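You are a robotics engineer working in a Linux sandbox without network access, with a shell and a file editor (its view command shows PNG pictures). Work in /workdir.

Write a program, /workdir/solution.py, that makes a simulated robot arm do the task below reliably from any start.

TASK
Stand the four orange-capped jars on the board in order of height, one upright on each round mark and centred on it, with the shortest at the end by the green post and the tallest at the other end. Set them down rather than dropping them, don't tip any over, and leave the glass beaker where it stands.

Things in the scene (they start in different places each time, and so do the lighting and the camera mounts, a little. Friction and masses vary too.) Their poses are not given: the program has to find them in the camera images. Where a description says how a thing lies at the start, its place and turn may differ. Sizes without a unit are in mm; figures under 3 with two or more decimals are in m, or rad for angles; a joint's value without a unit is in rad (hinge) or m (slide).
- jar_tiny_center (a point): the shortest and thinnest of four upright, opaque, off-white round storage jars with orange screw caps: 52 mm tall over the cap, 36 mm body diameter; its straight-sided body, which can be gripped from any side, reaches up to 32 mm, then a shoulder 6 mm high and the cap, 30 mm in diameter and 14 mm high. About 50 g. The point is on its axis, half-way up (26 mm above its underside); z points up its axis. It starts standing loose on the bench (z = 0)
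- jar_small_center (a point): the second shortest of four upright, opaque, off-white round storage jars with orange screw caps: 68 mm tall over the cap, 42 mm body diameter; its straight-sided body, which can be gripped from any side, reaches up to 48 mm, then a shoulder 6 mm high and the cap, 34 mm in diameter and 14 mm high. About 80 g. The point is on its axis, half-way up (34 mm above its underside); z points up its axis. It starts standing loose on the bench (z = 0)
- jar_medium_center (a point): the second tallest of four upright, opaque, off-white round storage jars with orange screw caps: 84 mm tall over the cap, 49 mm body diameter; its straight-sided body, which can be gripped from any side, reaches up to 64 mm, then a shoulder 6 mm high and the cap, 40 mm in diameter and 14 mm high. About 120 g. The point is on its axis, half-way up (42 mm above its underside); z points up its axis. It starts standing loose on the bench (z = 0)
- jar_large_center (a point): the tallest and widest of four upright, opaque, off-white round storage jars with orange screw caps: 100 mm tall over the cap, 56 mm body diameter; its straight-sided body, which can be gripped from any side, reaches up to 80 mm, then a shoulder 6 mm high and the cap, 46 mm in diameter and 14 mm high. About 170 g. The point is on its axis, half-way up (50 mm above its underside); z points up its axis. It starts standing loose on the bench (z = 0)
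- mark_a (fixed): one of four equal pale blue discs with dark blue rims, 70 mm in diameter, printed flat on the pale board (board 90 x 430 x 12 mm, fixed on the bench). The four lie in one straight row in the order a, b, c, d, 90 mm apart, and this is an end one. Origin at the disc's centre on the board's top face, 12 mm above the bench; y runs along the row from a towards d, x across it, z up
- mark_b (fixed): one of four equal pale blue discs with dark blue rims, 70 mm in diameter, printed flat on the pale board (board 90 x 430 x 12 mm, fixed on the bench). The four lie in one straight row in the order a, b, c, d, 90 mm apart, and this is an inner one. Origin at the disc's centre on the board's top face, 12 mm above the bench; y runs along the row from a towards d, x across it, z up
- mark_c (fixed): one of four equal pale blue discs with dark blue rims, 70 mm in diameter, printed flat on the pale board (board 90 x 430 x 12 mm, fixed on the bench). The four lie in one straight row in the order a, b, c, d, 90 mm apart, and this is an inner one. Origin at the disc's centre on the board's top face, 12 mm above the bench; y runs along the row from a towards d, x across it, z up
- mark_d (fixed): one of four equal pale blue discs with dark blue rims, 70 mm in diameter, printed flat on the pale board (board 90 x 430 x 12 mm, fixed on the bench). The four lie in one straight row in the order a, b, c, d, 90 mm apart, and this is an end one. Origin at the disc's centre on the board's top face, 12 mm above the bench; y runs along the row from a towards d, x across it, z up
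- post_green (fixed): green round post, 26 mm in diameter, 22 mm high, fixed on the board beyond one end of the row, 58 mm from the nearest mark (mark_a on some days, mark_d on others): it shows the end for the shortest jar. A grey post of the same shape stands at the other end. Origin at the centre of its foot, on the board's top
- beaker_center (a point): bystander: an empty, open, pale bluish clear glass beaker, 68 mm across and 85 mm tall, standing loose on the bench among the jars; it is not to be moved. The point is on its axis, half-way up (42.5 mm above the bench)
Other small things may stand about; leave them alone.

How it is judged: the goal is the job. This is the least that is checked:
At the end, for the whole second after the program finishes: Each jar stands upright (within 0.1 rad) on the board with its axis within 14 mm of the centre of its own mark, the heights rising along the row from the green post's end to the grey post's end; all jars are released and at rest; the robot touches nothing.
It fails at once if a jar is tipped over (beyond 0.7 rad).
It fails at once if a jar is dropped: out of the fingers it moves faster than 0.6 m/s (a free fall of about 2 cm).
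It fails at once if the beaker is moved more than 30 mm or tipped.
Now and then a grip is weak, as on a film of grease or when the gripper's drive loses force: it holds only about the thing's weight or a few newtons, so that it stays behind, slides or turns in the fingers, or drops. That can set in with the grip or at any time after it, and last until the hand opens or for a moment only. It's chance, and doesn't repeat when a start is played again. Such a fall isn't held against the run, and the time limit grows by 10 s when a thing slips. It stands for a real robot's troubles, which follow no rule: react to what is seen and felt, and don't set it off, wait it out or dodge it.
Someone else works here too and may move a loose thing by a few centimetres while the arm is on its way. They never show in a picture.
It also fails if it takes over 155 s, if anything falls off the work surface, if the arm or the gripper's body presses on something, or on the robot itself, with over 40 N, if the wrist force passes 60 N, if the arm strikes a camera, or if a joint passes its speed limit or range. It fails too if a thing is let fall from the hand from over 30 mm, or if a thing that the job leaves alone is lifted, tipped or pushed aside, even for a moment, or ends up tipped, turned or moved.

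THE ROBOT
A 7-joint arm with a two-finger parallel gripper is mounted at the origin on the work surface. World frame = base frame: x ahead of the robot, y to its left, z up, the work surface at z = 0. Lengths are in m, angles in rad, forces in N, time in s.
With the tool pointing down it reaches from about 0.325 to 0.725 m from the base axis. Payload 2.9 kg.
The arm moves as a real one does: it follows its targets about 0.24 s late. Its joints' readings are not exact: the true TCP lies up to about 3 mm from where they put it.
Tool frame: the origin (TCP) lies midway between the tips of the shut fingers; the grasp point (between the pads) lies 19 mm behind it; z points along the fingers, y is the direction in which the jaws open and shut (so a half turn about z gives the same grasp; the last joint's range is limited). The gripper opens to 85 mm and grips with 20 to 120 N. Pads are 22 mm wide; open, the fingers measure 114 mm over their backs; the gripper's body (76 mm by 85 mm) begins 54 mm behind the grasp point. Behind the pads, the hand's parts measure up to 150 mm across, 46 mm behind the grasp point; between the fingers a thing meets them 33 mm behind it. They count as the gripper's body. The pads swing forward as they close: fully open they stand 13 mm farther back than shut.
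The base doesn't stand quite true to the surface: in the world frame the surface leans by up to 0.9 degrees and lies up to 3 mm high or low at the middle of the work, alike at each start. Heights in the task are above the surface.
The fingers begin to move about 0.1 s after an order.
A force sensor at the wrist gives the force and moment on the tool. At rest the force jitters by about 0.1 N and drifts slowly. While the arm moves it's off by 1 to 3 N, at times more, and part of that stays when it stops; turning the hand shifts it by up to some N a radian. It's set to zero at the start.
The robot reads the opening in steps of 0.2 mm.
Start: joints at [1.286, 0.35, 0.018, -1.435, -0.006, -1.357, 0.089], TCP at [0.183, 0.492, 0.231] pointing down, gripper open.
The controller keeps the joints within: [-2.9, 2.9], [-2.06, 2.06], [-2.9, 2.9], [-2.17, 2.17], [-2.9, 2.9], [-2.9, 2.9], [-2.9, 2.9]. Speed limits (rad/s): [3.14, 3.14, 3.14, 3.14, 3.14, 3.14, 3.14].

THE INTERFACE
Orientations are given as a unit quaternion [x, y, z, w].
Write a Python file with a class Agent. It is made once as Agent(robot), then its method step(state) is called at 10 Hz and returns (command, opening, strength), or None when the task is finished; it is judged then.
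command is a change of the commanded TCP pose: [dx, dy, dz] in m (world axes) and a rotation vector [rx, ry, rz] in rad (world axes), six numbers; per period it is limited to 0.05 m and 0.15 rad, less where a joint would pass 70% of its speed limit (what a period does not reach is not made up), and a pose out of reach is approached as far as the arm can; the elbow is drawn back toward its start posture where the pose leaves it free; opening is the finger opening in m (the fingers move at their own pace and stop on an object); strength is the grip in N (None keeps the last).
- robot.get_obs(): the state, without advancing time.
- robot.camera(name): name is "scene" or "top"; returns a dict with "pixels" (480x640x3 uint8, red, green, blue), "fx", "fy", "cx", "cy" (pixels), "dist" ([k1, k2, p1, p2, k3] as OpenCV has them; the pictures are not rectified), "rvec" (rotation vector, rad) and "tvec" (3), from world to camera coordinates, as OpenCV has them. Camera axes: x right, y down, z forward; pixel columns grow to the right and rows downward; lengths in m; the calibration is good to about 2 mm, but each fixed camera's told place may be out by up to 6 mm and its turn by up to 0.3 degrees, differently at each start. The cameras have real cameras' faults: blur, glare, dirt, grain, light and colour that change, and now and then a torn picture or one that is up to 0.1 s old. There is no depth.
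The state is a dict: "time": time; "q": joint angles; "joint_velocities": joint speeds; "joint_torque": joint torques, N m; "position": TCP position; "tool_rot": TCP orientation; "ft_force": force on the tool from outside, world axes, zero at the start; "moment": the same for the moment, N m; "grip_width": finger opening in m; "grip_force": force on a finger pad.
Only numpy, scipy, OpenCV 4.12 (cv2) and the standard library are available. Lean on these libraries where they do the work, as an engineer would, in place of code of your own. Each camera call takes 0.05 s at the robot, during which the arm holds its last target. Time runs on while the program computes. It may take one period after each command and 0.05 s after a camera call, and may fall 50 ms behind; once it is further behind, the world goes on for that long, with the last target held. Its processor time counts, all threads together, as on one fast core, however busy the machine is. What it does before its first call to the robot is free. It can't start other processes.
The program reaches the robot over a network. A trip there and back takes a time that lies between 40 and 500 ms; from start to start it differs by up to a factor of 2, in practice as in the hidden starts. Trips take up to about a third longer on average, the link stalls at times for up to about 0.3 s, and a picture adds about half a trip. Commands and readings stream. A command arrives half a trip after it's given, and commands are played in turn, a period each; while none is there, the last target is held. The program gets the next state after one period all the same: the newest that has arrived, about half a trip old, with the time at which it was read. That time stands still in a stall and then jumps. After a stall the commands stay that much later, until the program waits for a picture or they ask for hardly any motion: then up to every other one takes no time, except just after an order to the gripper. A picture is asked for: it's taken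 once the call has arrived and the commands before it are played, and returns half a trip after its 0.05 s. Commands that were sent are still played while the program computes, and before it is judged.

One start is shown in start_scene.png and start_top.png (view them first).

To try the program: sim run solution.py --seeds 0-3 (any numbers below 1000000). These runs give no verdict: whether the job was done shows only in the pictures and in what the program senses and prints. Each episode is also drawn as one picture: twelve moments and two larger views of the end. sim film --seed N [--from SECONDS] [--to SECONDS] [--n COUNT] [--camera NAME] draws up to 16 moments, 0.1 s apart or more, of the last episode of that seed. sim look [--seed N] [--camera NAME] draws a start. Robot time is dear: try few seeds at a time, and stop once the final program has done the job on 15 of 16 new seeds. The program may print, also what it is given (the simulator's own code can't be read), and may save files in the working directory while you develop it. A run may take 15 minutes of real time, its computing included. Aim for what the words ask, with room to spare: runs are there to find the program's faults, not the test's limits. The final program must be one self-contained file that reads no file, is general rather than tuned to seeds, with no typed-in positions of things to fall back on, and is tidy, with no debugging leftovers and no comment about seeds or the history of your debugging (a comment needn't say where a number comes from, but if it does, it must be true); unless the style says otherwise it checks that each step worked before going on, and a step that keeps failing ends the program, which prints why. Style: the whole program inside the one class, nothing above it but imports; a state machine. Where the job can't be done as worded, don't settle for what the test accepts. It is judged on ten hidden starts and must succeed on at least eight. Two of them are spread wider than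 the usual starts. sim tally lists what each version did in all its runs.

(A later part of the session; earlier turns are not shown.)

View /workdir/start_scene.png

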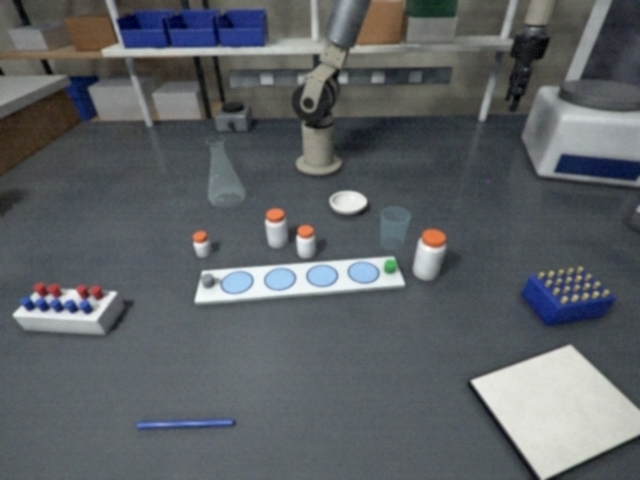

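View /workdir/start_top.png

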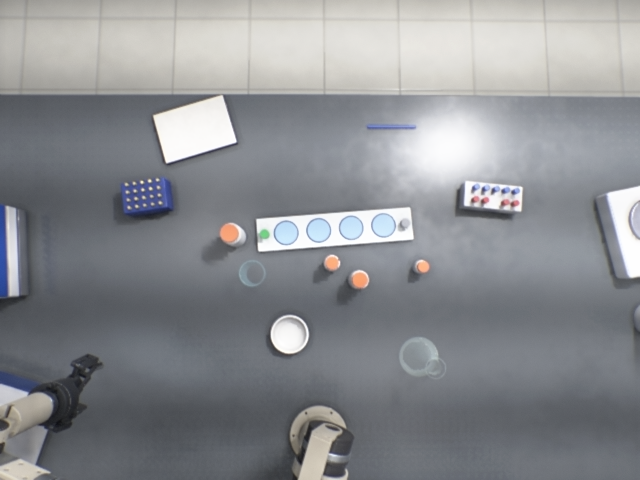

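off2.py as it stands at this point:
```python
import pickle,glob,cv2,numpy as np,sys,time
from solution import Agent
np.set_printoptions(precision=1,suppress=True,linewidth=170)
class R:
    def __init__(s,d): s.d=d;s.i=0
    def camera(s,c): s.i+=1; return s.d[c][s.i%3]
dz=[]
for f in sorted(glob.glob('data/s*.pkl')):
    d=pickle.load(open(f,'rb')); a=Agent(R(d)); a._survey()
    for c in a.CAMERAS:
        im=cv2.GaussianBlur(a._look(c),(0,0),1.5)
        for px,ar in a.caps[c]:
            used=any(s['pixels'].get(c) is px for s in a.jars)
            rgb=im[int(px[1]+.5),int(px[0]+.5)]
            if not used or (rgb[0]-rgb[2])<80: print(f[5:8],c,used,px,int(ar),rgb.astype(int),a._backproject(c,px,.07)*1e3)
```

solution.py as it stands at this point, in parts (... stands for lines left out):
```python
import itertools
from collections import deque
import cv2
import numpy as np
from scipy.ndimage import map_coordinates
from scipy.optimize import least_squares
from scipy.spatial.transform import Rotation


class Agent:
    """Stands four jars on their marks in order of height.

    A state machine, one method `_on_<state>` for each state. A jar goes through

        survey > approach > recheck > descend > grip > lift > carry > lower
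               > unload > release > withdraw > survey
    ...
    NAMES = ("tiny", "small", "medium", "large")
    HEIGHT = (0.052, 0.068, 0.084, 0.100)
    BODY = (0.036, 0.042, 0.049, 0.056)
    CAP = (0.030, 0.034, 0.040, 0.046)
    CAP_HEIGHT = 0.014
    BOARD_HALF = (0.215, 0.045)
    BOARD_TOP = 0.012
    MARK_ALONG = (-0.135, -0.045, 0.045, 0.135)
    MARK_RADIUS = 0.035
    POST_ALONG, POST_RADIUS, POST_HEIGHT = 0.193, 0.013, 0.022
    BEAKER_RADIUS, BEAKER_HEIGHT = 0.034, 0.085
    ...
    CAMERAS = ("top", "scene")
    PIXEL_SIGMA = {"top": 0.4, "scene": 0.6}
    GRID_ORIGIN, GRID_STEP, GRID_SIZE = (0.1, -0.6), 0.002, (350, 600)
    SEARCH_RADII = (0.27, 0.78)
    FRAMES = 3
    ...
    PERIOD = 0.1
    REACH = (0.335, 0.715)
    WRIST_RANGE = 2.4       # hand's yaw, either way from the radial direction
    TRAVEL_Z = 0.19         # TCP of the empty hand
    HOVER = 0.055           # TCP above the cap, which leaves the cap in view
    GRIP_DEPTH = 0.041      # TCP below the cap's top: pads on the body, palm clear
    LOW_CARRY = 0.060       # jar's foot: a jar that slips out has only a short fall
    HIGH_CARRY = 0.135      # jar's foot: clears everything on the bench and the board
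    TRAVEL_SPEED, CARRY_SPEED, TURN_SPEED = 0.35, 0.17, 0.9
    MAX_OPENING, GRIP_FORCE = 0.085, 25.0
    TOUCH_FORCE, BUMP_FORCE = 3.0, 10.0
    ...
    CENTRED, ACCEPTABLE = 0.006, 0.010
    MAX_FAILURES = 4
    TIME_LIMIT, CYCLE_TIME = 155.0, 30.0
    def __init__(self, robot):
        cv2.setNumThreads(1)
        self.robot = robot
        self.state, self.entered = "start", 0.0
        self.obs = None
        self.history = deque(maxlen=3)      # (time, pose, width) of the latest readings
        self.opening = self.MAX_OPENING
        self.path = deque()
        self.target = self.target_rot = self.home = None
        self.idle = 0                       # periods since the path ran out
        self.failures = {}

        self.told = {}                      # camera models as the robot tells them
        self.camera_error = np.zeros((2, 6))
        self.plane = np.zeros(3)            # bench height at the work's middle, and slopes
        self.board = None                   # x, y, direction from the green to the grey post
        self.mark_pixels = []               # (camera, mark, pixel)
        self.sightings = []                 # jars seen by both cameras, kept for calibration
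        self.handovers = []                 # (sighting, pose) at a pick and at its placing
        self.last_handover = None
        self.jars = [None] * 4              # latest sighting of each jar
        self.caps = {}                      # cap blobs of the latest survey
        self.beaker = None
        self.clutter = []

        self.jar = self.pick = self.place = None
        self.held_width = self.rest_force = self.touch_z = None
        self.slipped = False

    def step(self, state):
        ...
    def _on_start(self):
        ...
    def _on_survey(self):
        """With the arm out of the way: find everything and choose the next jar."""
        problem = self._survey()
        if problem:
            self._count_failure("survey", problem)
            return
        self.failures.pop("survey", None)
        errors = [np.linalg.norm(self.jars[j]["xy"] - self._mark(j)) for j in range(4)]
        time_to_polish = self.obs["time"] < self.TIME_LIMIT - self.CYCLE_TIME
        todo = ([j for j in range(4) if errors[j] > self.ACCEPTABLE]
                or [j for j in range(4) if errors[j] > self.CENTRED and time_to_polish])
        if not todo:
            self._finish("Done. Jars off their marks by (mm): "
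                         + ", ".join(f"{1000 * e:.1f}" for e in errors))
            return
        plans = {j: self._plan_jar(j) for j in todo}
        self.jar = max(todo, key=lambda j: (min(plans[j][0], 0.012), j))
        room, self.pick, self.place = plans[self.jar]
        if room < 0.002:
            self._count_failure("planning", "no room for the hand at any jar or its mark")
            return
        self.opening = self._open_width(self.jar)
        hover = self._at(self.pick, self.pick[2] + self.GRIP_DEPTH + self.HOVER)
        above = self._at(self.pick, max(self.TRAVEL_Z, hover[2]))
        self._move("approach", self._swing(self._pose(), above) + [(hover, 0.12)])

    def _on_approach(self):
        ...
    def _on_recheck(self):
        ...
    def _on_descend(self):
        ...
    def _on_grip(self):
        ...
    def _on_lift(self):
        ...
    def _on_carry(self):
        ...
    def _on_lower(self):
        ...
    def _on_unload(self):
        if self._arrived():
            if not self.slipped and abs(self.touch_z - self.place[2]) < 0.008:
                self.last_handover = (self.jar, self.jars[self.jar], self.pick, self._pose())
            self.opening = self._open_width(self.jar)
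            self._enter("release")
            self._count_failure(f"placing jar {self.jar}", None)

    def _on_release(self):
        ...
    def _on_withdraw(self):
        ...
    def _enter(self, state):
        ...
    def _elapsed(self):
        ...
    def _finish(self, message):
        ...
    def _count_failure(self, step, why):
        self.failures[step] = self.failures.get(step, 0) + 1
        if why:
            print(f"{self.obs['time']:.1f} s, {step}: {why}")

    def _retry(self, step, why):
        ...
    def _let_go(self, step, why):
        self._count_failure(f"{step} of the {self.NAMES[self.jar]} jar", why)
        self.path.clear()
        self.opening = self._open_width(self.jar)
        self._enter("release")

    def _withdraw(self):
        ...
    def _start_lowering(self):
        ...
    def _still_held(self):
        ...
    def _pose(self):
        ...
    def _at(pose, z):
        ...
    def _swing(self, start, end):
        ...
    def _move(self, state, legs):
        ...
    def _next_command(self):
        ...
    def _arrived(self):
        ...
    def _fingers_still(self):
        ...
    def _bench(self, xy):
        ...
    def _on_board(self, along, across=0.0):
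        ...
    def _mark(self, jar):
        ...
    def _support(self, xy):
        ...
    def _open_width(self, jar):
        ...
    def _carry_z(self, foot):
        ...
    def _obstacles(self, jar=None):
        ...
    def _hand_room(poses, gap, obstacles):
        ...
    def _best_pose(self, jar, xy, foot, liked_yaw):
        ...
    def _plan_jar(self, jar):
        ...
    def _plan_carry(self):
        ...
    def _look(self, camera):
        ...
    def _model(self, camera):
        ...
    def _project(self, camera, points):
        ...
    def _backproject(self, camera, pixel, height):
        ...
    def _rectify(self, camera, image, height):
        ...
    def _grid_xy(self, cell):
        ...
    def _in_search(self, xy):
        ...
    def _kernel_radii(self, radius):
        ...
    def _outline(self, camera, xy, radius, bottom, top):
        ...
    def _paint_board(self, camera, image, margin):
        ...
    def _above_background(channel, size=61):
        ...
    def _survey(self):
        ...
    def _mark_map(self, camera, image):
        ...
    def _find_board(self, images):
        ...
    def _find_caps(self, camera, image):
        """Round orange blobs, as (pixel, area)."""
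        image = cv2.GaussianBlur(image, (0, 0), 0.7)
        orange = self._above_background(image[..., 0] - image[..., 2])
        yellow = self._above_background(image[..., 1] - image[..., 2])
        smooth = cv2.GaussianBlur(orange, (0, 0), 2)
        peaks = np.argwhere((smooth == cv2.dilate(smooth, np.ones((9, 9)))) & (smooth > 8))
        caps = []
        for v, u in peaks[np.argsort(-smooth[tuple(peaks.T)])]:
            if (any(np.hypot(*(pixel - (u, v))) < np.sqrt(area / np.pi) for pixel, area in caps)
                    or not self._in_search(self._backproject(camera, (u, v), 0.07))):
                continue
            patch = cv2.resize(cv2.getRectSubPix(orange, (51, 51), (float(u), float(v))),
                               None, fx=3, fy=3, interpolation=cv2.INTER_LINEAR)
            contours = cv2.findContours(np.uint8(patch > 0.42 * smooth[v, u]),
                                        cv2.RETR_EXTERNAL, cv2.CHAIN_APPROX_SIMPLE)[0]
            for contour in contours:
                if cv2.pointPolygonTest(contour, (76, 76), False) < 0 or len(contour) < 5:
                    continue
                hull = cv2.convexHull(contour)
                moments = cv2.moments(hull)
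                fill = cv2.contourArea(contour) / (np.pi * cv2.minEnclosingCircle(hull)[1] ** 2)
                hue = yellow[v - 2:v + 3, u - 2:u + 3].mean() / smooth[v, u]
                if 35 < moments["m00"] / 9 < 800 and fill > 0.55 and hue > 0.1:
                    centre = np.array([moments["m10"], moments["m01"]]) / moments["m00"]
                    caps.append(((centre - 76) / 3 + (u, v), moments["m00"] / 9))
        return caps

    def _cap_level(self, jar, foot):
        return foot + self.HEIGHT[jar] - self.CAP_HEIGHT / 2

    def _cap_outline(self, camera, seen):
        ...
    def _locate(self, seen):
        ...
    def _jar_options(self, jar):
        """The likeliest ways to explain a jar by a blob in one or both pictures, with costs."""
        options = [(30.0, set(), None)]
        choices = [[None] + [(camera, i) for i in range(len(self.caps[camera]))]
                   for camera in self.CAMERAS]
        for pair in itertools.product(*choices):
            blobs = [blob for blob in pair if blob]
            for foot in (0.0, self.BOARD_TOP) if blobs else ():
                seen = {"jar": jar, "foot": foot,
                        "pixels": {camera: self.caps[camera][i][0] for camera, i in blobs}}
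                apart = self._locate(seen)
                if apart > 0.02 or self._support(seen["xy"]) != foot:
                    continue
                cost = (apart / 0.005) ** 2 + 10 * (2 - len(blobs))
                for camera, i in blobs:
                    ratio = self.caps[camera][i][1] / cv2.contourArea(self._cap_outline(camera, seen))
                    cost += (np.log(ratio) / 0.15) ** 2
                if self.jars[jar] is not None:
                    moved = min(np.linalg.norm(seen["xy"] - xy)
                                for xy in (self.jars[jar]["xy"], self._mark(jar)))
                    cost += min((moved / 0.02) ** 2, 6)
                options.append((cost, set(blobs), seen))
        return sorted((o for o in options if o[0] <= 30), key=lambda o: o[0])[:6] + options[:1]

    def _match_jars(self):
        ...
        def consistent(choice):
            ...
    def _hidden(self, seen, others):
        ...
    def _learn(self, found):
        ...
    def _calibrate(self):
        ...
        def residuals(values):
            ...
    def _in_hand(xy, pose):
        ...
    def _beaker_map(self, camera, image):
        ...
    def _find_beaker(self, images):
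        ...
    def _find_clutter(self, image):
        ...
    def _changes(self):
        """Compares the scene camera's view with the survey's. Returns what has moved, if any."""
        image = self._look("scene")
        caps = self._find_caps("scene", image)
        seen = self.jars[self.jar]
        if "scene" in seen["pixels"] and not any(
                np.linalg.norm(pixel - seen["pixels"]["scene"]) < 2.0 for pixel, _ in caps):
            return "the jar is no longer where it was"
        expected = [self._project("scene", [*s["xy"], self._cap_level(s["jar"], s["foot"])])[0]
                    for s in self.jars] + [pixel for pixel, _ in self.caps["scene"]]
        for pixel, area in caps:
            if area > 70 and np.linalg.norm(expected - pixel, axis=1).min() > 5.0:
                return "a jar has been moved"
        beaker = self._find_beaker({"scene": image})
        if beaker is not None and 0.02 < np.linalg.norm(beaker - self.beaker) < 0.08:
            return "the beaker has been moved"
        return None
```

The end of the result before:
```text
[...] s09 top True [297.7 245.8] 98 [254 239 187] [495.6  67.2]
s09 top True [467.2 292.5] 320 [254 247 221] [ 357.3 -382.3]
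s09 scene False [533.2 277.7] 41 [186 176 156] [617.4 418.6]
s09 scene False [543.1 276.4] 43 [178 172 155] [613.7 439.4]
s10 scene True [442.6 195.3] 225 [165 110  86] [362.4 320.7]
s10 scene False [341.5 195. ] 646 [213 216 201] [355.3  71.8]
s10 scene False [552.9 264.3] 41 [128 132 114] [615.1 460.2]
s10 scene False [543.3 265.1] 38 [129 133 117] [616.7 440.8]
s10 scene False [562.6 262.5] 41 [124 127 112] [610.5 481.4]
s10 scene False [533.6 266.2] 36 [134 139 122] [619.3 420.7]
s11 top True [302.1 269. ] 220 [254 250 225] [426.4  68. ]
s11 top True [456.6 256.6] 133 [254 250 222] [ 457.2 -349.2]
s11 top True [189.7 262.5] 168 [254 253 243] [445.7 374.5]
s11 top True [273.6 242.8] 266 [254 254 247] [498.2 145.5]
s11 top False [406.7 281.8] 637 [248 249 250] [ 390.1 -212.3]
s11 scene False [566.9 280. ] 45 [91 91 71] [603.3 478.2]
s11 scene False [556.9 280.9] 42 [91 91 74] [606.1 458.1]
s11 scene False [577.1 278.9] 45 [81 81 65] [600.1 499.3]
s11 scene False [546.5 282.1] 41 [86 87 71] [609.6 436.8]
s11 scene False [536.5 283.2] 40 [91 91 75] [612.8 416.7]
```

```bash
cd /workdir; python3 - <<'E'
s=open('solution.py').read()
s=s.replace('''                hue = yellow[v - 2:v + 3, u - 2:u + 3].mean() / smooth[v, u]
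                if 35 < moments["m00"] / 9 < 800 and fill > 0.55 and hue > 0.1:
''','''                if 55 < moments["m00"] / 9 < 750 and fill > 0.55:
''')
s=s.replace('''        yellow = self._above_background(image[..., 1] - image[..., 2])
''','''        yellow = cv2.GaussianBlur(self._above_background(image[..., 1] - image[..., 2]), (0, 0), 2)
''')
s=s.replace('''            patch = cv2.resize(cv2.getRectSubPix(orange''','''            hue = yellow[v, u] / smooth[v, u]       # 0 is red, 1 is yellow
            if hue < 0.1 or (hue > 0.75 and image[v, u, 0] < 248):      # clipping turns caps yellow
                continue
            patch = cv2.resize(cv2.getRectSubPix(orange''')
s=s.replace("cost += (np.log(ratio) / 0.15) ** 2","cost += min((np.log(ratio) / 0.15) ** 2, 4 if len(blobs) == 2 else 30)")
s=s.replace('''        beaker = self._find_beaker({"scene": image})
        if beaker is not None and 0.02 < np.linalg.norm(beaker - self.beaker) < 0.08:
            return "the beaker has been moved"
''','''        beaker = self._find_beaker({"scene": image})
        if beaker is not None and 0.015 < np.linalg.norm(beaker - self.beaker) < 0.08:
            moved = np.array([[*beaker, self.BEAKER_RADIUS, self.BEAKER_HEIGHT]])
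            self.clutter.append(moved[0])
            if self._hand_room([self.pick, self.place], self.opening, moved).min() < 0.005:
                return "the beaker has been moved into the way"
''')
s=s.replace('''            self._enter("release")
            self._count_failure(f"placing jar {self.jar}", None)
''','''            self.placings[self.jar] += 1
            self._enter("release")
''')
s=s.replace('''        self.failures = {}
''','''        self.failures = {}
        self.placings = [0] * 4
''')
s=s.replace('''        if why:
            print(f"{self.obs['time']:.1f} s, {step}: {why}")
''','''        print(f"{self.obs['time']:.1f} s, {step}: {why}")
''')
s=s.replace('''        problem = self._survey()
        if problem:
''','''        for step, count in self.failures.items():
            if count >= self.MAX_FAILURES:
                self._finish(f"Giving up: the {step} failed {count} times.")
                return
        problem = self._survey()
        if problem:
''')
s=s.replace('''                or [j for j in range(4) if errors[j] > self.CENTRED and time_to_polish])
''','''                or [j for j in range(4)
                    if errors[j] > self.CENTRED and self.placings[j] < 2 and time_to_polish])
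''')
s=s.replace('''        room, self.pick, self.place = plans[self.jar]
''','''        room, self.pick, self.place = plans[self.jar]
        if self.placings[self.jar] >= self.MAX_FAILURES:
            self._finish(f"Giving up: the {self.NAMES[self.jar]} jar does not stay on its mark.")
            return
''')
open('solution.py','w').write(s)
E
OMP_NUM_THREADS=1 python3 off2.py | grep False
cat > off3.py <<'E'
import pickle,glob,cv2,numpy as np,sys,time
from solution import Agent
np.set_printoptions(precision=1,suppress=True,linewidth=170)
class R:
    def __init__(s,d): s.d=d;s.i=0
    def camera(s,c): s.i+=1; return s.d[c][s.i%3]
for dz in (0.007,0.005,0.0035,0.002):
  E=[];P=[]
  class A(Agent):
    def _cap_level(s,j,f): return f+s.HEIGHT[j]-dz
  for f in sorted(glob.glob('data/s*.pkl')):
    d=pickle.load(open(f,'rb')); a=A(R(d)); a._survey(); E+=[a._locate(s) for s in a.jars]; P.append(np.r_[a.plane,a.camera_error[:,3:].ravel()])
  print(dz,np.sqrt(np.mean(np.square(E)))*1e3,np.sum(np.array(E)==0),np.mean(P,0)*1e3,np.std(P,0)*1e3)
E
OMP_NUM_THREADS=1 python3 off3.py
```

```text
s02 scene False [423.2 226.3] 741 [167 169 156] [470.7 225.8]
s05 top False [221.8 273.5] 140 [254 232 207] [413.5 263.2]
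s07 scene False [348.9 201.4] 727 [121 120 114] [354.6  68.6]
s11 top False [406.7 281.8] 637 [248 249 250] [ 390.1 -212.3]
0.007 2.3082880689401475 1 [ 1.1 -6.5  4.4 -0.5  0.1 -1.1  0.5 -0.1 -1.7] [0.7 2.8 2.6 1.4 1.1 1.1 1.4 1.1 2.2]
0.005 1.776147308702924 0 [ 0.8 -2.5  4.5 -0.5  0.1 -1.1  0.5 -0.1 -0.9] [0.7 2.9 2.4 1.4 1.1 1.1 1.4 1.1 2.1]
0.0035 1.568380638452683 0 [ 0.6  0.5  4.4 -0.4  0.1 -1.1  0.4 -0.1 -0.3] [0.6 3.  2.3 1.4 1.1 1.1 1.4 1.1 2. ]
0.002 1.6385690506259591 0 [ 0.4  3.5  4.4 -0.3  0.1 -1.1  0.3 -0.1  0.3] [0.6 3.3 2.5 1.4 1.1 1.1 1.4 1.1 2. ]
```

```bash
cd /workdir; python3 - <<'E'
s=open('solution.py').read()
s=s.replace('''        return foot + self.HEIGHT[jar] - self.CAP_HEIGHT / 2
''','''        """Height of a cap blob's centre: the bright top counts for more than the side."""
        return foot + self.HEIGHT[jar] - self.CAP_HEIGHT / 4
''')
open('solution.py','w').write(s)
E
mkdir -p logs; cat > wrap.txt <<'E'


import pickle, os
np.set_printoptions(precision=1,suppress=True,linewidth=170)
class Agent(Base):
    def __init__(s, robot):
        super().__init__(robot); s.log=[]; s.pics=[]; s.tag=os.getpid(); s.out=[]; print('TAG',s.tag)
    def _look(s,c):
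        im=super()._look(c); s.pics.append((s.obs['time'],s.state,c,np.uint8(im),s.told[c])); return im
    def _survey(s):
        p=super()._survey()
        if not p: print('  %.1f survey'%s.obs['time'],' '.join('%s%s'%(''.join(k[0] for k in j['pixels']),np.round((j['xy']-s._mark(i))*1e3,1)) for i,j in enumerate(s.jars)),'bk',np.round(s.beaker*1e3))
        return p
    def _plan_carry(s):
        l=super()._plan_carry(); s.high=np.ptp([p[2] for p,_ in l])>.02; return l
    def step(s, st):
        b=s.state; r=super().step(st)
        s.log.append((st,s.state,None if s.target is None else s.target.copy(),s.opening,s.jar))
        if b=='lower' and s.state=='unload': s.peak=0
        if b=='unload':
            s.peak=max(s.peak,st['ft_force'][2]-s.rest_force[2])
            if s.state!=b: print('  %.1f set %d dz %.1f peak %.1f rest %.1f w %.1f/%.1f %s%s'%(st['time'],s.jar,(s.touch_z-s.place[2])*1e3,s.peak,st['ft_force'][2]-s.rest_force[2],s.held_width*1e3,st['grip_width']*1e3,'HIGH' if getattr(s,'high',0) else '',' SLIP' if s.slipped else ''))
        if b!=s.state and s.state in('withdraw','finished','approach') or len(s.log)%30==0:
            pickle.dump((s.log,),open('/workdir/logs/l%d.pkl'%s.tag,'wb'))
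        if b in('survey','recheck'): pickle.dump(s.pics,open('/workdir/logs/p%d.pkl'%s.tag,'wb'))
        if r is None: print('  plane',s.plane*1e3,'cam',s.camera_error[:,3:].ravel()*1e3)
        return r
E
cat > go.sh <<'E'
cd /workdir; sed 's/^class Agent:/class Base:/' solution.py > dev.py; cat wrap.txt >> dev.py
sim run dev.py --seeds $1 | tee run.log
python3 - <<'P'
import re,os
for s,t in re.findall(r'seed (\d+):.*?TAG (\d+)',open('run.log').read(),re.S):
    for k in 'lp':
        if os.path.exists(f'logs/{k}{t}.pkl'): os.rename(f'logs/{k}{t}.pkl',f'logs/{k}_s{s}.pkl')
P
E
time bash go.sh 0-1
```

```text
seed 0: ran (108.47 s, 0.85 s of it while the program computed)
  peaks (forces smoothed over 0.04 s; joint_speed as a share of its limit): {'wrist_N': 14.3, 'joint_speed': 0.31}
  printed:
    TAG 5646
      0.0 survey ts[-287.1  162.4] ts[-223.1 -256.3] ts[-115.2  261.2] ts[-220.5  304.7] bk [ 458. -124.]
      20.1 set 3 dz 0.4 peak 10.6 rest 10.6 w 54.9/54.9 
      26.5 survey ts[-287.2  162.3] ts[-222.9 -256.3] ts[-115.3  261.2] ts[ 0.1 -3.5] bk [ 458. -124.]
      47.3 set 2 dz 0.1 peak 12.8 rest 12.8 w 47.8/47.8 
      53.7 survey ts[-287.1  162.3] ts[-222.9 -256.3] ts[ 0.2 -1.2] ts[ 0.1 -3.5] bk [ 458. -124.]
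      75.6 set 1 dz 0.8 peak 10.6 rest 10.4 w 40.9/40.9 HIGH
      81.1 survey ts[-287.1  162.2] ts[-0.2 -1.5] ts[ 0.2 -1.1] ts[ 0.  -3.5] bk [ 458. -124.]
      100.0 set 0 dz 0.7 peak 14.0 rest 14.0 w 35.0/35.0 
      105.6 survey ts[-0.  -2.3] ts[-0.1 -1.5] ts[ 0.2 -1.1] ts[ 0.1 -3.5] bk [ 458. -124.]
    Done. Jars off their marks by (mm): 2.3, 1.5, 1.2, 3.5
      plane [ 2.5 -3.4  7.6] cam [-2.5 -0.9 -1.9  2.2  0.9 -3.5]
seed 1: ran (108.14 s, 0.82 s of it while the program computed)
  peaks (forces smoothed over 0.04 s; joint_speed as a share of its limit): {'wrist_N': 15.69, 'joint_speed': 0.41}
  printed:
    TAG 5647
      0.0 survey ts[-58.1 142.9] ts[-96.5 -78.3] ts[-158.4   67.4] ts[-179.5 -384. ] bk [ 470. -180.]
      23.2 set 3 dz -2.2 peak 15.4 rest 15.4 w 55.1/55.1 
      29.4 survey ts[-58.2 142.9] ts[-96.4 -78.3] ts[-158.5   67.5] ts[-1.  -1.9] bk [ 472. -180.]
      48.7 set 2 dz -0.1 peak 14.1 rest 14.1 w 48.0/48.0 
      53.9 survey ts[-58.3 142.8] ts[-96.5 -78.4] ts[ 1.2 -1.5] ts[-1. -2.] bk [ 472. -180.]
      74.0 set 1 dz -0.6 peak 14.8 rest 14.8 w 41.1/41.1 
      79.9 survey ts[-58.2 142.8] ts[1.6 1.2] ts[ 1.2 -1.6] ts[-1.  -1.9] bk [ 472. -180.]
      99.5 set 0 dz 0.8 peak 12.1 rest 12.1 w 35.0/35.0 
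      104.4 survey ts[ 0.7 -2. ] ts[1.5 1.4] ts[ 1.3 -1.5] ts[-1. -2.] bk [ 472. -180.]
    Done. Jars off their marks by (mm): 2.1, 2.1, 2.0, 2.2
      plane [-0.4 -0.8  5.8] cam [ 1.8 -3.  -0.6 -0.5  2.6  1.6]
seed 0 drawn, picture: /workdir/pics/film_14_0.png
seed 1 drawn, picture: /workdir/pics/film_14_1.png
2 run

real	2m3.078s
user	0m0.063s
sys	0m0.010s
```

View /workdir/pics/film_14_0.png

```bash
cd /workdir; cat > tr.py <<'E'
import pickle,sys,numpy as np
np.set_printoptions(precision=1,suppress=True,linewidth=170)
log=pickle.load(open(f'logs/l_s{sys.argv[1]}.pkl','rb'))[0]
a,b=float(sys.argv[2]),float(sys.argv[3]); last=None
for st,s,t,o,j in log:
    if a<=st['time']<=b and (len(sys.argv)<5 or s!=last): print('%.2f %-9s'%(st['time'],s),j,st['position']*1e3,(t[:3]-st['position'])*1e3 if t is not None else '','F',st['ft_force'],'w %.1f g %.1f'%(st['grip_width']*1e3,st['grip_force']))
    last=s
E
python3 tr.py 0 0 60 s; python3 tr.py 0 5 22
```

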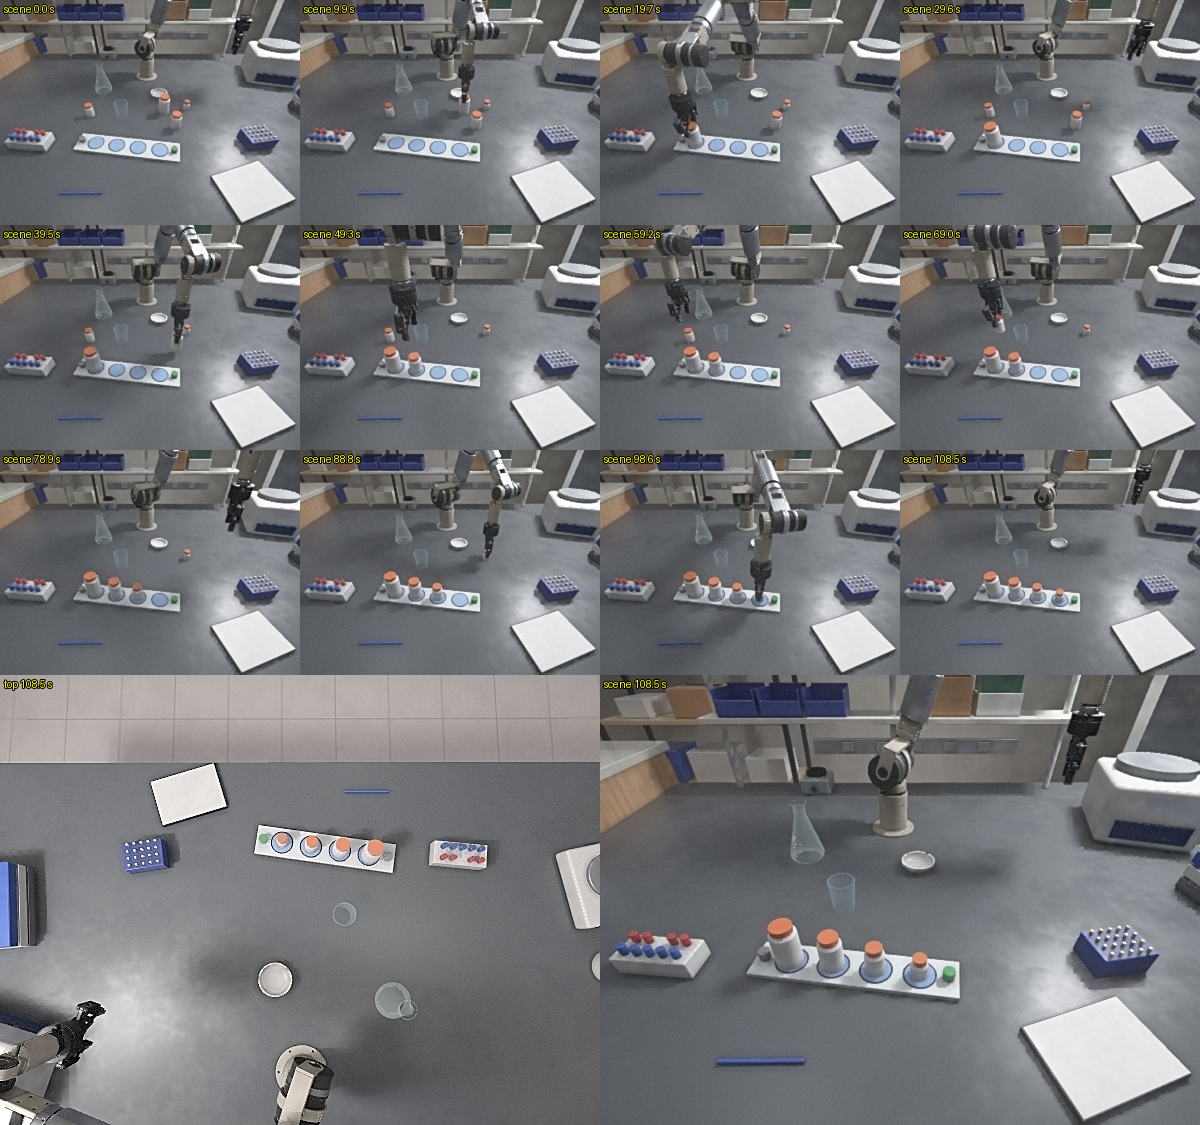

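```text
0.00 survey    None [180.3 493.6 228.2]  F [0. 0. 0.] w 85.4 g 0.0
0.03 approach  3 [180.3 493.6 228.2] [ 3.4 -2.2 -0.3] F [0.1 0.  0. ] w 85.4 g 0.0
6.94 recheck   3 [426.7  92.7 160.8] [-2.5  1.5 -3. ] F [-0.3 -2.7  0. ] w 85.0 g 0.0
7.02 descend   3 [426.7  92.7 160.8] [-0.1  0.1 -2. ] F [-0.3 -2.7  0. ] w 85.0 g 0.0
10.77 grip      3 [424.2  94.3  62.1] [-0.  -0.  -0.3] F [-0.4 -2.9  0.3] w 85.0 g 0.0
11.47 lift      3 [423.8  94.1  61.5] [0. 0. 2.] F [-0.6 -2.9  9.9] w 54.9 g 28.2
13.18 carry     3 [424.5  94.6 121.7] [ 2.9 -3.   0. ] F [-0.2 -2.9 -1.2] w 54.9 g 27.3
16.47 lower     3 [ 645.1 -209.1  122.1] [-0.  -0.1 -2. ] F [-0.5 -2.9 -1.1] w 54.9 g 27.3
19.68 unload    3 [ 644.5 -212.    71.8] [0.2 1.5 0. ] F [-0.7 -2.3  2.7] w 54.9 g 27.6
20.08 release   3 [ 645.  -212.3   71.7] [-0.3  1.9  0.1] F [-1.7 -1.8  9.5] w 54.9 g 28.1
20.57 withdraw  3 [ 644.9 -212.    70.9] [0.  0.  2.5] F [ 0.2 -3.   1. ] w 84.4 g 0.0
26.38 survey    3 [179.9 493.5 229.2] [ 0.5  0.1 -1.1] F [-0.1 -0.1 -0. ] w 85.0 g 0.0
26.48 approach  2 [179.8 493.6 229.1] [ 3.7 -1.3 -0.3] F [-0.   0.1  0.1] w 85.0 g 0.0
33.61 recheck   2 [542.2 141.8 141.7] [ 0.5 -2.   0.4] F [ 0.  -2.5  0.2] w 85.0 g 0.0
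33.72 descend   2 [542.5 140.8 141.9] [ 0. -0. -2.] F [-0.1 -2.7  0. ] w 85.0 g 0.0
37.72 grip      2 [542.9 139.   46.3] [-0.2  0.8 -0.3] F [-0.2 -3.   0.2] w 85.0 g 0.0
38.52 lift      2 [542.5 138.8  45.5] [0. 0. 2.] F [-1.6 -2.8  7.6] w 47.8 g 27.1
40.23 carry     2 [543.3 139.2 106.2] [ 1.6 -3.8 -0. ] F [-0.3 -2.7 -1.3] w 47.8 g 26.4
43.53 lower     2 [ 658.5 -121.5  106.4] [-0.  0. -2.] F [-0.3 -2.6 -1.1] w 47.8 g 26.4
46.92 unload    2 [ 657.6 -121.3   56.2] [ 0.3 -0.1  0. ] F [-1.2 -2.1  5.1] w 47.8 g 26.9
47.32 release   2 [ 658.2 -121.6   56.1] [-0.2  0.3  0.1] F [-2.5 -1.7 12.1] w 47.8 g 27.5
47.83 withdraw  2 [ 657.6 -121.3   54.9] [0.  0.  2.5] F [ 0.2 -2.6  0.3] w 83.5 g 0.0
53.60 survey    2 [180.2 493.4 229.7] [ 0.2  0.2 -1.6] F [-0.   0.2  0. ] w 85.0 g 0.0
53.73 approach  1 [180.2 493.6 229.6] [ 7.9 -3.8 -0.4] F [0.  0.1 0.2] w 85.0 g 0.0
59.94 recheck   1 [ 448.2 -288.3  122. ] [ 0.2 -0.3  1.5] F [-0.2  0.2  0.2] w 77.9 g 0.0
5.04 approach  3 [421.1 160.4 199.6] [  2.5 -58.6 -14.3] F [ 0.3 -3.2 -0.6] w 85.0 g 0.0
5.14 approach  3 [423.2 146.6 198.4] [  0.8 -50.2 -20.8] F [-1.5 -3.5 -2.1] w 85.0 g 0.0
5.23 approach  3 [424.8 134.1 197.2] [ -0.6 -39.8 -27.8] F [ 0.5 -3.8 -0.1] w 85.0 g 0.0
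5.34 approach  3 [426.3 120.4 194.9] [ -2.1 -26.1 -32.4] F [ 0.  -2.9  0.4] w 85.0 g 0.0
5.43 approach  3 [427.3 110.4 191.5] [ -3.1 -16.1 -32.9] F [-0.2 -3.  -0. ] w 85.0 g 0.0
5.52 approach  3 [428.1 102.6 187.6] [ -4.   -8.3 -29.9] F [-0.7 -3.6  1.1] w 85.0 g 0.0
5.63 approach  3 [428.7  93.6 181. ] [ -4.5   0.7 -23.2] F [-1.  -2.6  0.3] w 85.0 g 0.0
5.72 approach  3 [428.1  92.3 175. ] [ -4.    2.  -17.2] F [ 0.1 -3.5  0.4] w 85.0 g 0.0
5.84 approach  3 [427.3  92.8 167.6] [-3.1  1.4 -9.8] F [ 0.1 -3.2 -0.4] w 85.0 g 0.0
5.93 approach  3 [426.8  93.6 164.3] [-2.6  0.6 -6.6] F [ 0.2 -2.8  0.3] w 85.0 g 0.0
6.03 approach  3 [426.6  93.8 162.2] [-2.4  0.4 -4.4] F [-0.3 -2.7  0.3] w 85.0 g 0.0
6.13 approach  3 [426.5  93.4 160.3] [-2.3  0.8 -2.5] F [-0.5 -2.9 -0.1] w 85.0 g 0.0
6.23 approach  3 [426.3  93.1 159. ] [-2.1  1.1 -1.3] F [-0.4 -3.  -0.2] w 85.0 g 0.0
6.32 approach  3 [426.4  93.  159.2] [-2.2  1.3 -1.5] F [-0.3 -3.   0.1] w 85.0 g 0.0
6.42 approach  3 [426.5  92.9 159.8] [-2.4  1.4 -2.1] F [-0.4 -2.9 -0.2] w 85.0 g 0.0
6.53 approach  3 [426.6  92.8 160.3] [-2.4  1.5 -2.5] F [-0.4 -3.   0. ] w 85.0 g 0.0
6.62 approach  3 [426.7  92.8 160.5] [-2.5  1.5 -2.8] F [-0.4 -2.8  0.1] w 85.0 g 0.0
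6.73 approach  3 [426.7  92.8 160.7] [-2.5  1.5 -2.9] F [-0.2 -2.8  0.1] w 85.0 g 0.0
6.82 approach  3 [426.7  92.8 160.8] [-2.5  1.5 -3. ] F [-0.2 -2.8 -0. ] w 85.0 g 0.0
6.94 recheck   3 [426.7  92.7 160.8] [-2.5  1.5 -3. ] F [-0.3 -2.7  0. ] w 85.0 g 0.0
7.02 descend   3 [426.7  92.7 160.8] [-0.1  0.1 -2. ] F [-0.3 -2.7  0. ] w 85.0 g 0.0
7.89 descend   3 [426.7  92.7 160.8] [-0.3  0.2 -6. ] F [-0.2 -2.8  0. ] w 85.0 g 0.0
7.98 descend   3 [426.7  92.7 160.8] [ -0.5   0.3 -12. ] F [-0.2 -2.8  0. ] w 85.0 g 0.0
8.08 descend   3 [426.7  92.8 160.3] [ -1.    0.5 -19.5] F [-0.1 -2.6  0.2] w 85.0 g 0.0
8.18 descend   3 [426.7  92.8 158.8] [ -1.3   0.7 -25.9] F [-0.3 -2.6  0.2] w 85.0 g 0.0
8.29 descend   3 [426.6  93.  155.8] [ -1.6   0.8 -30.9] F [ 0.1 -2.9  0.1] w 85.0 g 0.0
8.39 descend   3 [426.6  93.2 152.1] [ -1.9   0.7 -34.8] F [-0.4 -3.   0.8] w 85.0 g 0.0
8.48 descend   3 [426.4  93.5 146.5] [ -2.    0.6 -35.4] F [-0.5 -3.1  0.7] w 85.0 g 0.0
8.58 descend   3 [426.   93.6 138.6] [ -1.8   0.6 -32.6] F [-0.2 -2.8 -0.4] w 85.0 g 0.0
8.68 descend   3 [425.6  93.6 130.5] [ -1.4   0.7 -28.3] F [-0.2 -3.3 -0.4] w 85.0 g 0.0
8.78 descend   3 [425.3  93.5 122.8] [ -1.1   0.8 -23.6] F [ 0.7 -2.8 -0.1] w 85.0 g 0.0
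8.88 descend   3 [425.   93.4 116. ] [ -0.8   0.8 -19.8] F [-0.4 -2.9 -0.3] w 85.0 g 0.0
8.98 descend   3 [424.8  93.4 110.3] [ -0.6   0.8 -17.1] F [-0.4 -3.2  0.5] w 85.0 g 0.0
9.08 descend   3 [424.5  93.7 105.6] [ -0.4   0.5 -15.4] F [-0.9 -3.3  0.3] w 85.0 g 0.0
9.18 descend   3 [424.4  94.  102.1] [ -0.2   0.3 -14.9] F [-0.3 -3.   0. ] w 85.0 g 0.0
9.28 descend   3 [424.3  94.1  98.4] [ -0.2   0.2 -14.2] F [-0.2 -3.   0.2] w 85.0 g 0.0
9.38 descend   3 [424.3  94.2  95.2] [ -0.1   0.  -14. ] F [-0.2 -3.   0.2] w 85.0 g 0.0
9.45 descend   3 [424.2  94.3  93.2] [ -0.  -0. -15.] F [-0.3 -2.9  0.3] w 85.0 g 0.0
9.58 descend   3 [424.2  94.5  89.4] [  0.   -0.2 -14.2] F [-0.1 -2.9  0.1] w 85.0 g 0.0
9.68 descend   3 [424.1  94.5  86.7] [  0.1  -0.3 -14.5] F [-0.  -3.3  0.5] w 85.0 g 0.0
9.79 descend   3 [424.1  94.6  83.2] [  0.1  -0.4 -14. ] F [-0.5 -2.8  0.1] w 85.0 g 0.0
9.88 descend   3 [424.1  94.7  80.4] [  0.1  -0.4 -14.2] F [-0.4 -3.1  0.1] w 85.0 g 0.0
9.98 descend   3 [424.   94.7  77.4] [  0.1  -0.5 -13.5] F [-0.8 -2.7 -0.1] w 85.0 g 0.0
10.07 descend   3 [424.   94.7  74.7] [  0.2  -0.5 -12.2] F [-0.3 -2.5  0. ] w 85.0 g 0.0
10.18 descend   3 [424.   94.8  71.4] [ 0.2 -0.5 -9.7] F [-0.3 -2.5  0. ] w 85.0 g 0.0
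10.27 descend   3 [424.1  94.5  69.1] [ 0.1 -0.3 -7.3] F [-0.6 -3.  -0.1] w 85.0 g 0.0
10.38 descend   3 [424.1  94.4  66.1] [ 0.1 -0.1 -4.4] F [-0.3 -2.9 -0.1] w 85.0 g 0.0
10.48 descend   3 [424.1  94.3  64.3] [ 0.  -0.1 -2.5] F [-0.  -2.8  0.1] w 85.0 g 0.0
10.57 descend   3 [424.1  94.3  63.1] [ 0.  -0.  -1.3] F [-0.4 -2.9  0.2] w 85.0 g 0.0
10.68 descend   3 [424.2  94.3  62.4] [ 0.  -0.  -0.6] F [-0.2 -3.   0.3] w 85.0 g 0.0
10.77 grip      3 [424.2  94.3  62.1] [-0.  -0.  -0.3] F [-0.4 -2.9  0.3] w 85.0 g 0.0
10.88 grip      3 [424.2  94.3  61.9] [ 0.  -0.  -0.1] F [-0.3 -2.9  0.3] w 85.0 g 0.0
10.97 grip      3 [424.1  94.2  61.7] [0.  0.  0.1] F [-0.2 -3.   0.2] w 85.0 g 0.0
11.08 grip      3 [424.1  94.2  61.5] [0.1 0.1 0.3] F [-0.2 -3.  -0.1] w 78.3 g 0.0
11.18 grip      3 [424.   94.2  61.3] [0.2 0.1 0.5] F [-0.4 -2.8 -0.1] w 64.5 g 0.0
11.27 grip      3 [423.7  94.1  61.7] [0.5 0.2 0.1] F [-0.3 -2.7  2.3] w 54.9 g 27.3
11.38 grip      3 [423.8  94.1  61.5] [0.4 0.1 0.2] F [-0.3 -3.   7.9] w 54.9 g 28.0
11.47 lift      3 [423.8  94.1  61.5] [0. 0. 2.] F [-0.6 -2.9  9.9] w 54.9 g 28.2
11.58 lift      3 [423.8  94.1  61.5] [0. 0. 6.] F [-2.  -3.2 12.1] w 54.9 g 28.3
11.68 lift      3 [423.9  94.1  61.5] [ 0.  0. 12.] F [-2.8 -3.4 13.9] w 54.9 g 28.5
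11.78 lift      3 [423.9  94.2  61.5] [-0.  0. 20.] F [-2.2 -3.6 11.5] w 54.9 g 28.3
11.88 lift      3 [423.9  94.2  61.6] [ 0.1  0.  27.9] F [-0.1 -3.5  1.5] w 54.9 g 27.5
11.97 lift      3 [423.4  94.4  62.9] [ 0.7 -0.2 34.7] F [ 0.1 -2.9 -1.7] w 54.9 g 27.3
12.07 lift      3 [421.3  93.7  67.2] [ 2.8  0.5 38.3] F [ 0.1 -2.6 -1.6] w 54.9 g 27.3
12.18 lift      3 [420.9  93.4  74.4] [ 3.3  0.8 38.2] F [ 0.  -2.9 -1.3] w 54.9 g 27.3
12.27 lift      3 [422.3  93.8  81.4] [ 1.9  0.5 36.2] F [-0.5 -2.4 -1.5] w 54.9 g 27.3
12.39 lift      3 [423.4  94.1  91.8] [ 0.8  0.1 28.9] F [-0.8 -2.5 -1.7] w 54.9 g 27.3
12.48 lift      3 [423.9  94.3  99.2] [ 0.3  0.  22.6] F [-0.5 -2.3 -1. ] w 54.9 g 27.3
12.58 lift      3 [424.3  94.4 106.5] [-0.1 -0.1 15.3] F [-0.2 -2.5 -1.3] w 54.9 g 27.3
12.68 lift      3 [424.4  94.4 112.1] [-0.3 -0.1  9.7] F [-0.4 -3.1 -1.3] w 54.9 g 27.3
12.78 lift      3 [424.5  94.5 116.8] [-0.3 -0.2  4.9] F [-0.5 -2.7 -1. ] w 54.9 g 27.3
12.88 lift      3 [424.5  94.6 119.4] [-0.3 -0.3  2.3] F [-0.4 -2.8 -1. ] w 54.9 g 27.3
12.97 lift      3 [424.4  94.7 120.7] [-0.3 -0.4  1.1] F [-0.  -3.1 -1. ] w 54.9 g 27.3
13.08 lift      3 [424.4  94.7 121.4] [-0.2 -0.4  0.4] F [ 0.  -2.9 -1.1] w 54.9 g 27.3
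13.18 carry     3 [424.5  94.6 121.7] [ 2.9 -3.   0. ] F [-0.2 -2.9 -1.2] w 54.9 g 27.3
13.27 carry     3 [424.5  94.5 121.9] [ 8.8 -8.8 -0.1] F [-0.3 -2.9 -1.3] w 54.9 g 27.3
13.38 carry     3 [424.7  94.5 122. ] [ 17.7 -17.6  -0.3] F [-0.2 -2.9 -1.3] w 54.9 g 27.3
13.47 carry     3 [424.7  94.4 122.1] [ 29.8 -29.4  -0.3] F [-0.9 -2.9 -1.5] w 54.9 g 27.3
13.57 carry     3 [426.7  94.5 123.7] [ 40.  -41.2  -1.9] F [-0.9 -1.6 -1.7] w 54.9 g 27.3
13.68 carry     3 [431.7  89.4 124.5] [ 47.1 -48.   -2.7] F [-0.2 -2.4 -1.1] w 54.9 g 27.3
13.79 carry     3 [439.5  81.1 123.9] [ 51.5 -51.6  -2.1] F [-1.  -3.7 -0.6] w 54.9 g 27.3
13.89 carry     3 [448.9  71.4 123.3] [ 54.2 -53.8  -1.6] F [-0.7 -3.  -1.5] w 54.9 g 27.3
13.98 carry     3 [458.6  61.6 122.9] [ 56.5 -56.2  -1.2] F [-1.1 -2.8  0.2] w 54.9 g 27.3
14.08 carry     3 [469.9  49.9 122.8] [ 56.9 -56.7  -1. ] F [-0.6 -2.5  0.1] w 54.9 g 27.3
14.18 carry     3 [481.7  38.2 122.7] [ 56.8 -57.4  -1. ] F [-0.7 -2.3 -0.9] w 54.9 g 27.3
14.29 carry     3 [494.6  25.4 122.7] [ 55.6 -56.9  -0.9] F [-0.1 -2.5 -0.7] w 54.9 g 27.3
14.39 carry     3 [506.5  13.4 122.7] [ 55.4 -57.2  -0.9] F [-0.  -3.3 -1.1] w 54.9 g 27.3
14.47 carry     3 [516.3   3.4 122.6] [ 57.3 -59.5  -0.9] F [-0.3 -2.7 -1. ] w 54.9 g 27.3
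14.58 carry     3 [529.   -9.6 122.6] [ 56.3 -58.9  -0.8] F [ 0.2 -2.8 -1.9] w 54.9 g 27.3
14.68 carry     3 [539.7 -20.4 122.5] [ 56.8 -60.8  -0.7] F [-0.3 -2.8 -1.3] w 54.9 g 27.3
14.78 carry     3 [552.3 -33.  122.3] [ 53.6 -61.8  -0.5] F [-0.3 -2.8 -0.3] w 54.9 g 27.3
14.88 carry     3 [564.  -45.2 122.2] [ 49.6 -64.2  -0.5] F [-0.8 -3.8 -2. ] w 54.9 g 27.3
14.98 carry     3 [575.6 -57.6 122.2] [ 44.  -67.4  -0.4] F [-0.9 -2.6 -1.7] w 54.9 g 27.3
15.08 carry     3 [586.9 -70.2 122.2] [ 37.5 -71.2  -0.4] F [-0.7 -2.  -1.1] w 54.9 g 27.3
15.18 carry     3 [597.1 -83.3 122.1] [ 32.1 -74.3  -0.3] F [-0.1 -2.  -1.3] w 54.9 g 27.3
15.28 carry     3 [606.  -97.3 122. ] [ 28.  -76.7  -0.2] F [-0.1 -2.4 -1.3] w 54.9 g 27.3
15.37 carry     3 [ 612.3 -109.6  121.9] [ 26.2 -79.6  -0.2] F [ 0.3 -3.4 -1.3] w 54.9 g 27.3
15.49 carry     3 [ 620.  -129.   121.9] [ 21.7 -71.3  -0.1] F [-0.7 -2.9 -0.6] w 54.9 g 27.3
15.57 carry     3 [ 624.6 -142.4  121.9] [ 19.2 -65.   -0.1] F [-0.5 -3.6 -0.9] w 54.9 g 27.3
15.68 carry     3 [ 630.  -159.8  121.8] [ 14.6 -50.6  -0.1] F [ 0.4 -3.1 -1.7] w 54.9 g 27.3
15.77 carry     3 [ 633.8 -172.9  121.8] [ 10.8 -37.5  -0. ] F [ 0.2 -3.  -1.2] w 54.9 g 27.3
15.88 carry     3 [ 637.8 -189.8  121.7] [  6.8 -20.6   0.1] F [ 0.6 -2.7 -1.5] w 54.9 g 27.3
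15.97 carry     3 [ 639.5 -202.1  121.7] [ 5.2 -8.3  0. ] F [ 0.1 -2.6 -1.5] w 54.9 g 27.3
16.08 carry     3 [ 641.4 -209.2  121.9] [ 3.3 -1.2 -0.2] F [ 0.3 -3.4 -1.2] w 54.9 g 27.3
16.18 carry     3 [ 643.3 -209.1  121.9] [ 1.4 -1.3 -0.2] F [-0.3 -2.9 -1.2] w 54.9 g 27.3
16.29 carry     3 [ 644.4 -209.2  122.1] [ 0.2 -1.2 -0.3] F [-0.2 -3.1 -1.1] w 54.9 g 27.3
16.38 carry     3 [ 644.8 -209.2  122.2] [-0.2 -1.2 -0.4] F [-0.6 -3.  -1.1] w 54.9 g 27.3
16.47 lower     3 [ 645.1 -209.1  122.1] [-0.  -0.1 -2. ] F [-0.5 -2.9 -1.1] w 54.9 g 27.3
16.58 lower     3 [ 645.4 -208.9  122.1] [-0.4 -0.5 -5.9] F [-0.3 -2.9 -1.2] w 54.9 g 27.3
16.67 lower     3 [ 645.6 -208.6  122. ] [ -0.7  -1.  -11.8] F [-0.4 -2.7 -1.1] w 54.9 g 27.3
16.78 lower     3 [ 646.  -208.2  121.9] [ -1.2  -1.8 -19.1] F [-0.4 -2.8 -1.2] w 54.9 g 27.3
16.88 lower     3 [ 646.3 -207.9  121.9] [ -1.5  -2.3 -24.7] F [-0.2 -2.9 -1.2] w 54.9 g 27.3
16.98 lower     3 [ 646.9 -209.3  120.9] [ -2.2  -1.1 -27.7] F [-0.  -3.  -0.4] w 54.9 g 27.3
17.08 lower     3 [ 646.  -210.5  115.9] [ -1.3   0.1 -25.1] F [-0.1 -3.3 -0.2] w 54.9 g 27.3
17.18 lower     3 [ 645.3 -211.1  110. ] [ -0.7   0.6 -20.7] F [-0.4 -2.8 -0.9] w 54.9 g 27.3
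17.28 lower     3 [ 644.8 -211.5  103.3] [ -0.1   1.1 -15.4] F [-0.4 -2.8 -1.2] w 54.9 g 27.3
17.38 lower     3 [ 644.6 -211.8   98.2] [  0.1   1.4 -11.7] F [-0.3 -3.2 -1.7] w 54.9 g 27.3
17.47 lower     3 [ 644.5 -211.9   94.9] [ 0.2  1.5 -9.8] F [-0.1 -3.1 -1.6] w 54.9 g 27.3
17.58 lower     3 [ 644.5 -211.9   91.8] [ 0.2  1.5 -8.1] F [-0.3 -2.8 -1.6] w 54.9 g 27.3
17.68 lower     3 [ 644.5 -211.9   90. ] [ 0.2  1.5 -7.6] F [-0.7 -2.6 -1.4] w 54.9 g 27.3
17.77 lower     3 [ 644.5 -211.9   88.3] [ 0.2  1.5 -7.3] F [-0.5 -2.7 -1.3] w 54.9 g 27.3
17.87 lower     3 [ 644.5 -211.9   86.8] [ 0.2  1.5 -7.2] F [-0.2 -2.6 -1.2] w 54.9 g 27.3
17.98 lower     3 [ 644.4 -211.9   85.1] [ 0.2  1.5 -6.5] F [-0.6 -2.6 -1.1] w 54.9 g 27.3
18.09 lower     3 [ 644.4 -211.9   83.5] [ 0.2  1.5 -5.8] F [-0.4 -2.9 -0.9] w 54.9 g 27.3
18.19 lower     3 [ 644.4 -211.9   82.1] [ 0.3  1.5 -5.1] F [-0.5 -3.2 -1.3] w 54.9 g 27.3
18.28 lower     3 [ 644.4 -211.9   80.9] [ 0.3  1.5 -4.4] F [-0.1 -3.  -1.2] w 54.9 g 27.3
18.38 lower     3 [ 644.4 -211.9   79.8] [ 0.3  1.5 -3.9] F [-0.1 -2.9 -0.9] w 54.9 g 27.3
18.47 lower     3 [ 644.4 -211.9   78.9] [ 0.3  1.5 -3.6] F [-0.2 -3.  -1.3] w 54.9 g 27.3
18.58 lower     3 [ 644.4 -211.9   77.9] [ 0.3  1.5 -3.2] F [-0.3 -2.9 -0.9] w 54.9 g 27.3
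18.68 lower     3 [ 644.4 -211.9   77.2] [ 0.3  1.5 -3.1] F [-0.2 -2.8 -1.1] w 54.9 g 27.3
18.77 lower     3 [ 644.4 -211.9   76.5] [ 0.3  1.5 -3.1] F [-0.3 -2.9 -1. ] w 54.9 g 27.3
18.88 lower     3 [ 644.4 -211.9   75.9] [ 0.3  1.5 -3. ] F [-0.3 -2.7 -1.2] w 54.9 g 27.3
18.98 lower     3 [ 644.4 -211.9   75.3] [ 0.3  1.5 -3. ] F [-0.3 -3.  -1.3] w 54.9 g 27.3
19.07 lower     3 [ 644.4 -211.9   74.7] [ 0.3  1.5 -3. ] F [-0.3 -3.1 -1.3] w 54.9 g 27.3
19.18 lower     3 [ 644.4 -211.9   74. ] [ 0.3  1.5 -2.9] F [-0.4 -2.9 -1. ] w 54.9 g 27.3
19.28 lower     3 [ 644.4 -211.9   73.4] [ 0.3  1.5 -2.9] F [-0.4 -2.8 -1.2] w 54.9 g 27.3
19.38 lower     3 [ 644.4 -211.9   72.9] [ 0.3  1.5 -3. ] F [-0.4 -2.9 -1.4] w 54.9 g 27.3
19.46 lower     3 [ 644.4 -211.9   72.4] [ 0.3  1.5 -3.1] F [-0.4 -2.8 -1.2] w 54.9 g 27.3
19.57 lower     3 [ 644.4 -211.9   71.8] [ 0.2  1.5 -3.2] F [-0.1 -2.7 -0.1] w 54.9 g 27.3
19.68 unload    3 [ 644.5 -212.    71.8] [0.2 1.5 0. ] F [-0.7 -2.3  2.7] w 54.9 g 27.6
19.78 unload    3 [ 644.7 -212.1   71.7] [-0.   1.7  0. ] F [-1.1 -2.   6.3] w 54.9 g 27.9
19.88 unload    3 [ 644.8 -212.3   71.7] [-0.1  1.8  0.1] F [-1.6 -1.9  8.6] w 54.9 g 28.1
19.99 unload    3 [ 644.9 -212.3   71.7] [-0.2  1.9  0.1] F [-1.5 -1.8  9.4] w 54.9 g 28.1
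20.08 release   3 [ 645.  -212.3   71.7] [-0.3  1.9  0.1] F [-1.7 -1.8  9.5] w 54.9 g 28.1
20.18 release   3 [ 645.  -212.4   71.7] [-0.3  2.   0.1] F [-1.7 -1.8  9.7] w 54.9 g 28.1
20.27 release   3 [ 645.  -212.4   71.7] [-0.4  2.   0.1] F [-1.8 -1.8  9.8] w 54.9 g 28.1
20.38 release   3 [ 645.2 -212.3   70.7] [-0.5  1.9  1.1] F [ 0.2 -3.  -0.5] w 59.5 g 0.0
20.48 release   3 [ 644.9 -212.1   70.9] [-0.2  1.7  0.9] F [ 0.  -2.9  0.9] w 72.4 g 0.0
20.57 withdraw  3 [ 644.9 -212.    70.9] [0.  0.  2.5] F [ 0.2 -3.   1. ] w 84.4 g 0.0
20.68 withdraw  3 [ 644.7 -211.8   70.7] [ 0.2 -0.2  7.7] F [-0.1 -2.8  0.1] w 85.0 g 0.0
20.78 withdraw  3 [ 644.4 -211.9   70.6] [ 0.5 -0.1 15.3] F [-0.5 -2.9  0.2] w 85.0 g 0.0
20.88 withdraw  3 [ 644.  -211.8   70.5] [ 0.9 -0.2 25.4] F [-0.2 -2.9 -0.2] w 85.0 g 0.0
20.97 withdraw  3 [ 643.2 -211.4   70.5] [ 1.7 -0.6 37.6] F [ 0.  -3.1 -0.3] w 85.0 g 0.0
21.08 withdraw  3 [ 641.3 -210.9   71. ] [ 3.6 -1.1 51.9] F [-0.2 -3.1 -0.7] w 85.0 g 0.0
21.18 withdraw  3 [ 641.8 -211.    76.2] [ 3.2 -1.  63.9] F [-0.1 -3.2 -0.2] w 85.0 g 0.0
21.28 withdraw  3 [ 643.1 -211.6   86.9] [ 1.8 -0.4 73. ] F [-0.2 -2.   0. ] w 85.0 g 0.0
21.38 withdraw  3 [ 643.8 -211.7   98.3] [ 1.1 -0.3 81.6] F [-0.6 -2.5 -0.3] w 85.0 g 0.0
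21.47 withdraw  3 [ 644.2 -211.8  109.3] [ 1.3  7.7 85.8] F [-0.2 -3.4 -0.1] w 85.0 g 0.0
21.57 withdraw  3 [ 644.5 -211.9  125.6] [ 2.2 23.6 79.8] F [-0.8 -1.8 -0.3] w 85.0 g 0.0
21.68 withdraw  3 [ 644.7 -211.9  144.1] [ 3.7 47.4 66.7] F [-0.2 -1.9 -0.1] w 85.0 g 0.0
21.76 withdraw  3 [ 644.8 -211.9  157.9] [ 5.9 79.1 53.5] F [ 0.1 -2.2  0.7] w 85.0 g 0.0
21.88 withdraw  3 [ 644.4 -210.4  177.9] [  7.4 109.1  34.1] F [ 0.  -3.3  0.7] w 85.0 g 0.0
21.98 withdraw  3 [ 642.7 -207.5  192.9] [  8.5 137.5  19.6] F [-0.7 -4.2  0.2] w 85.0 g 0.0
```

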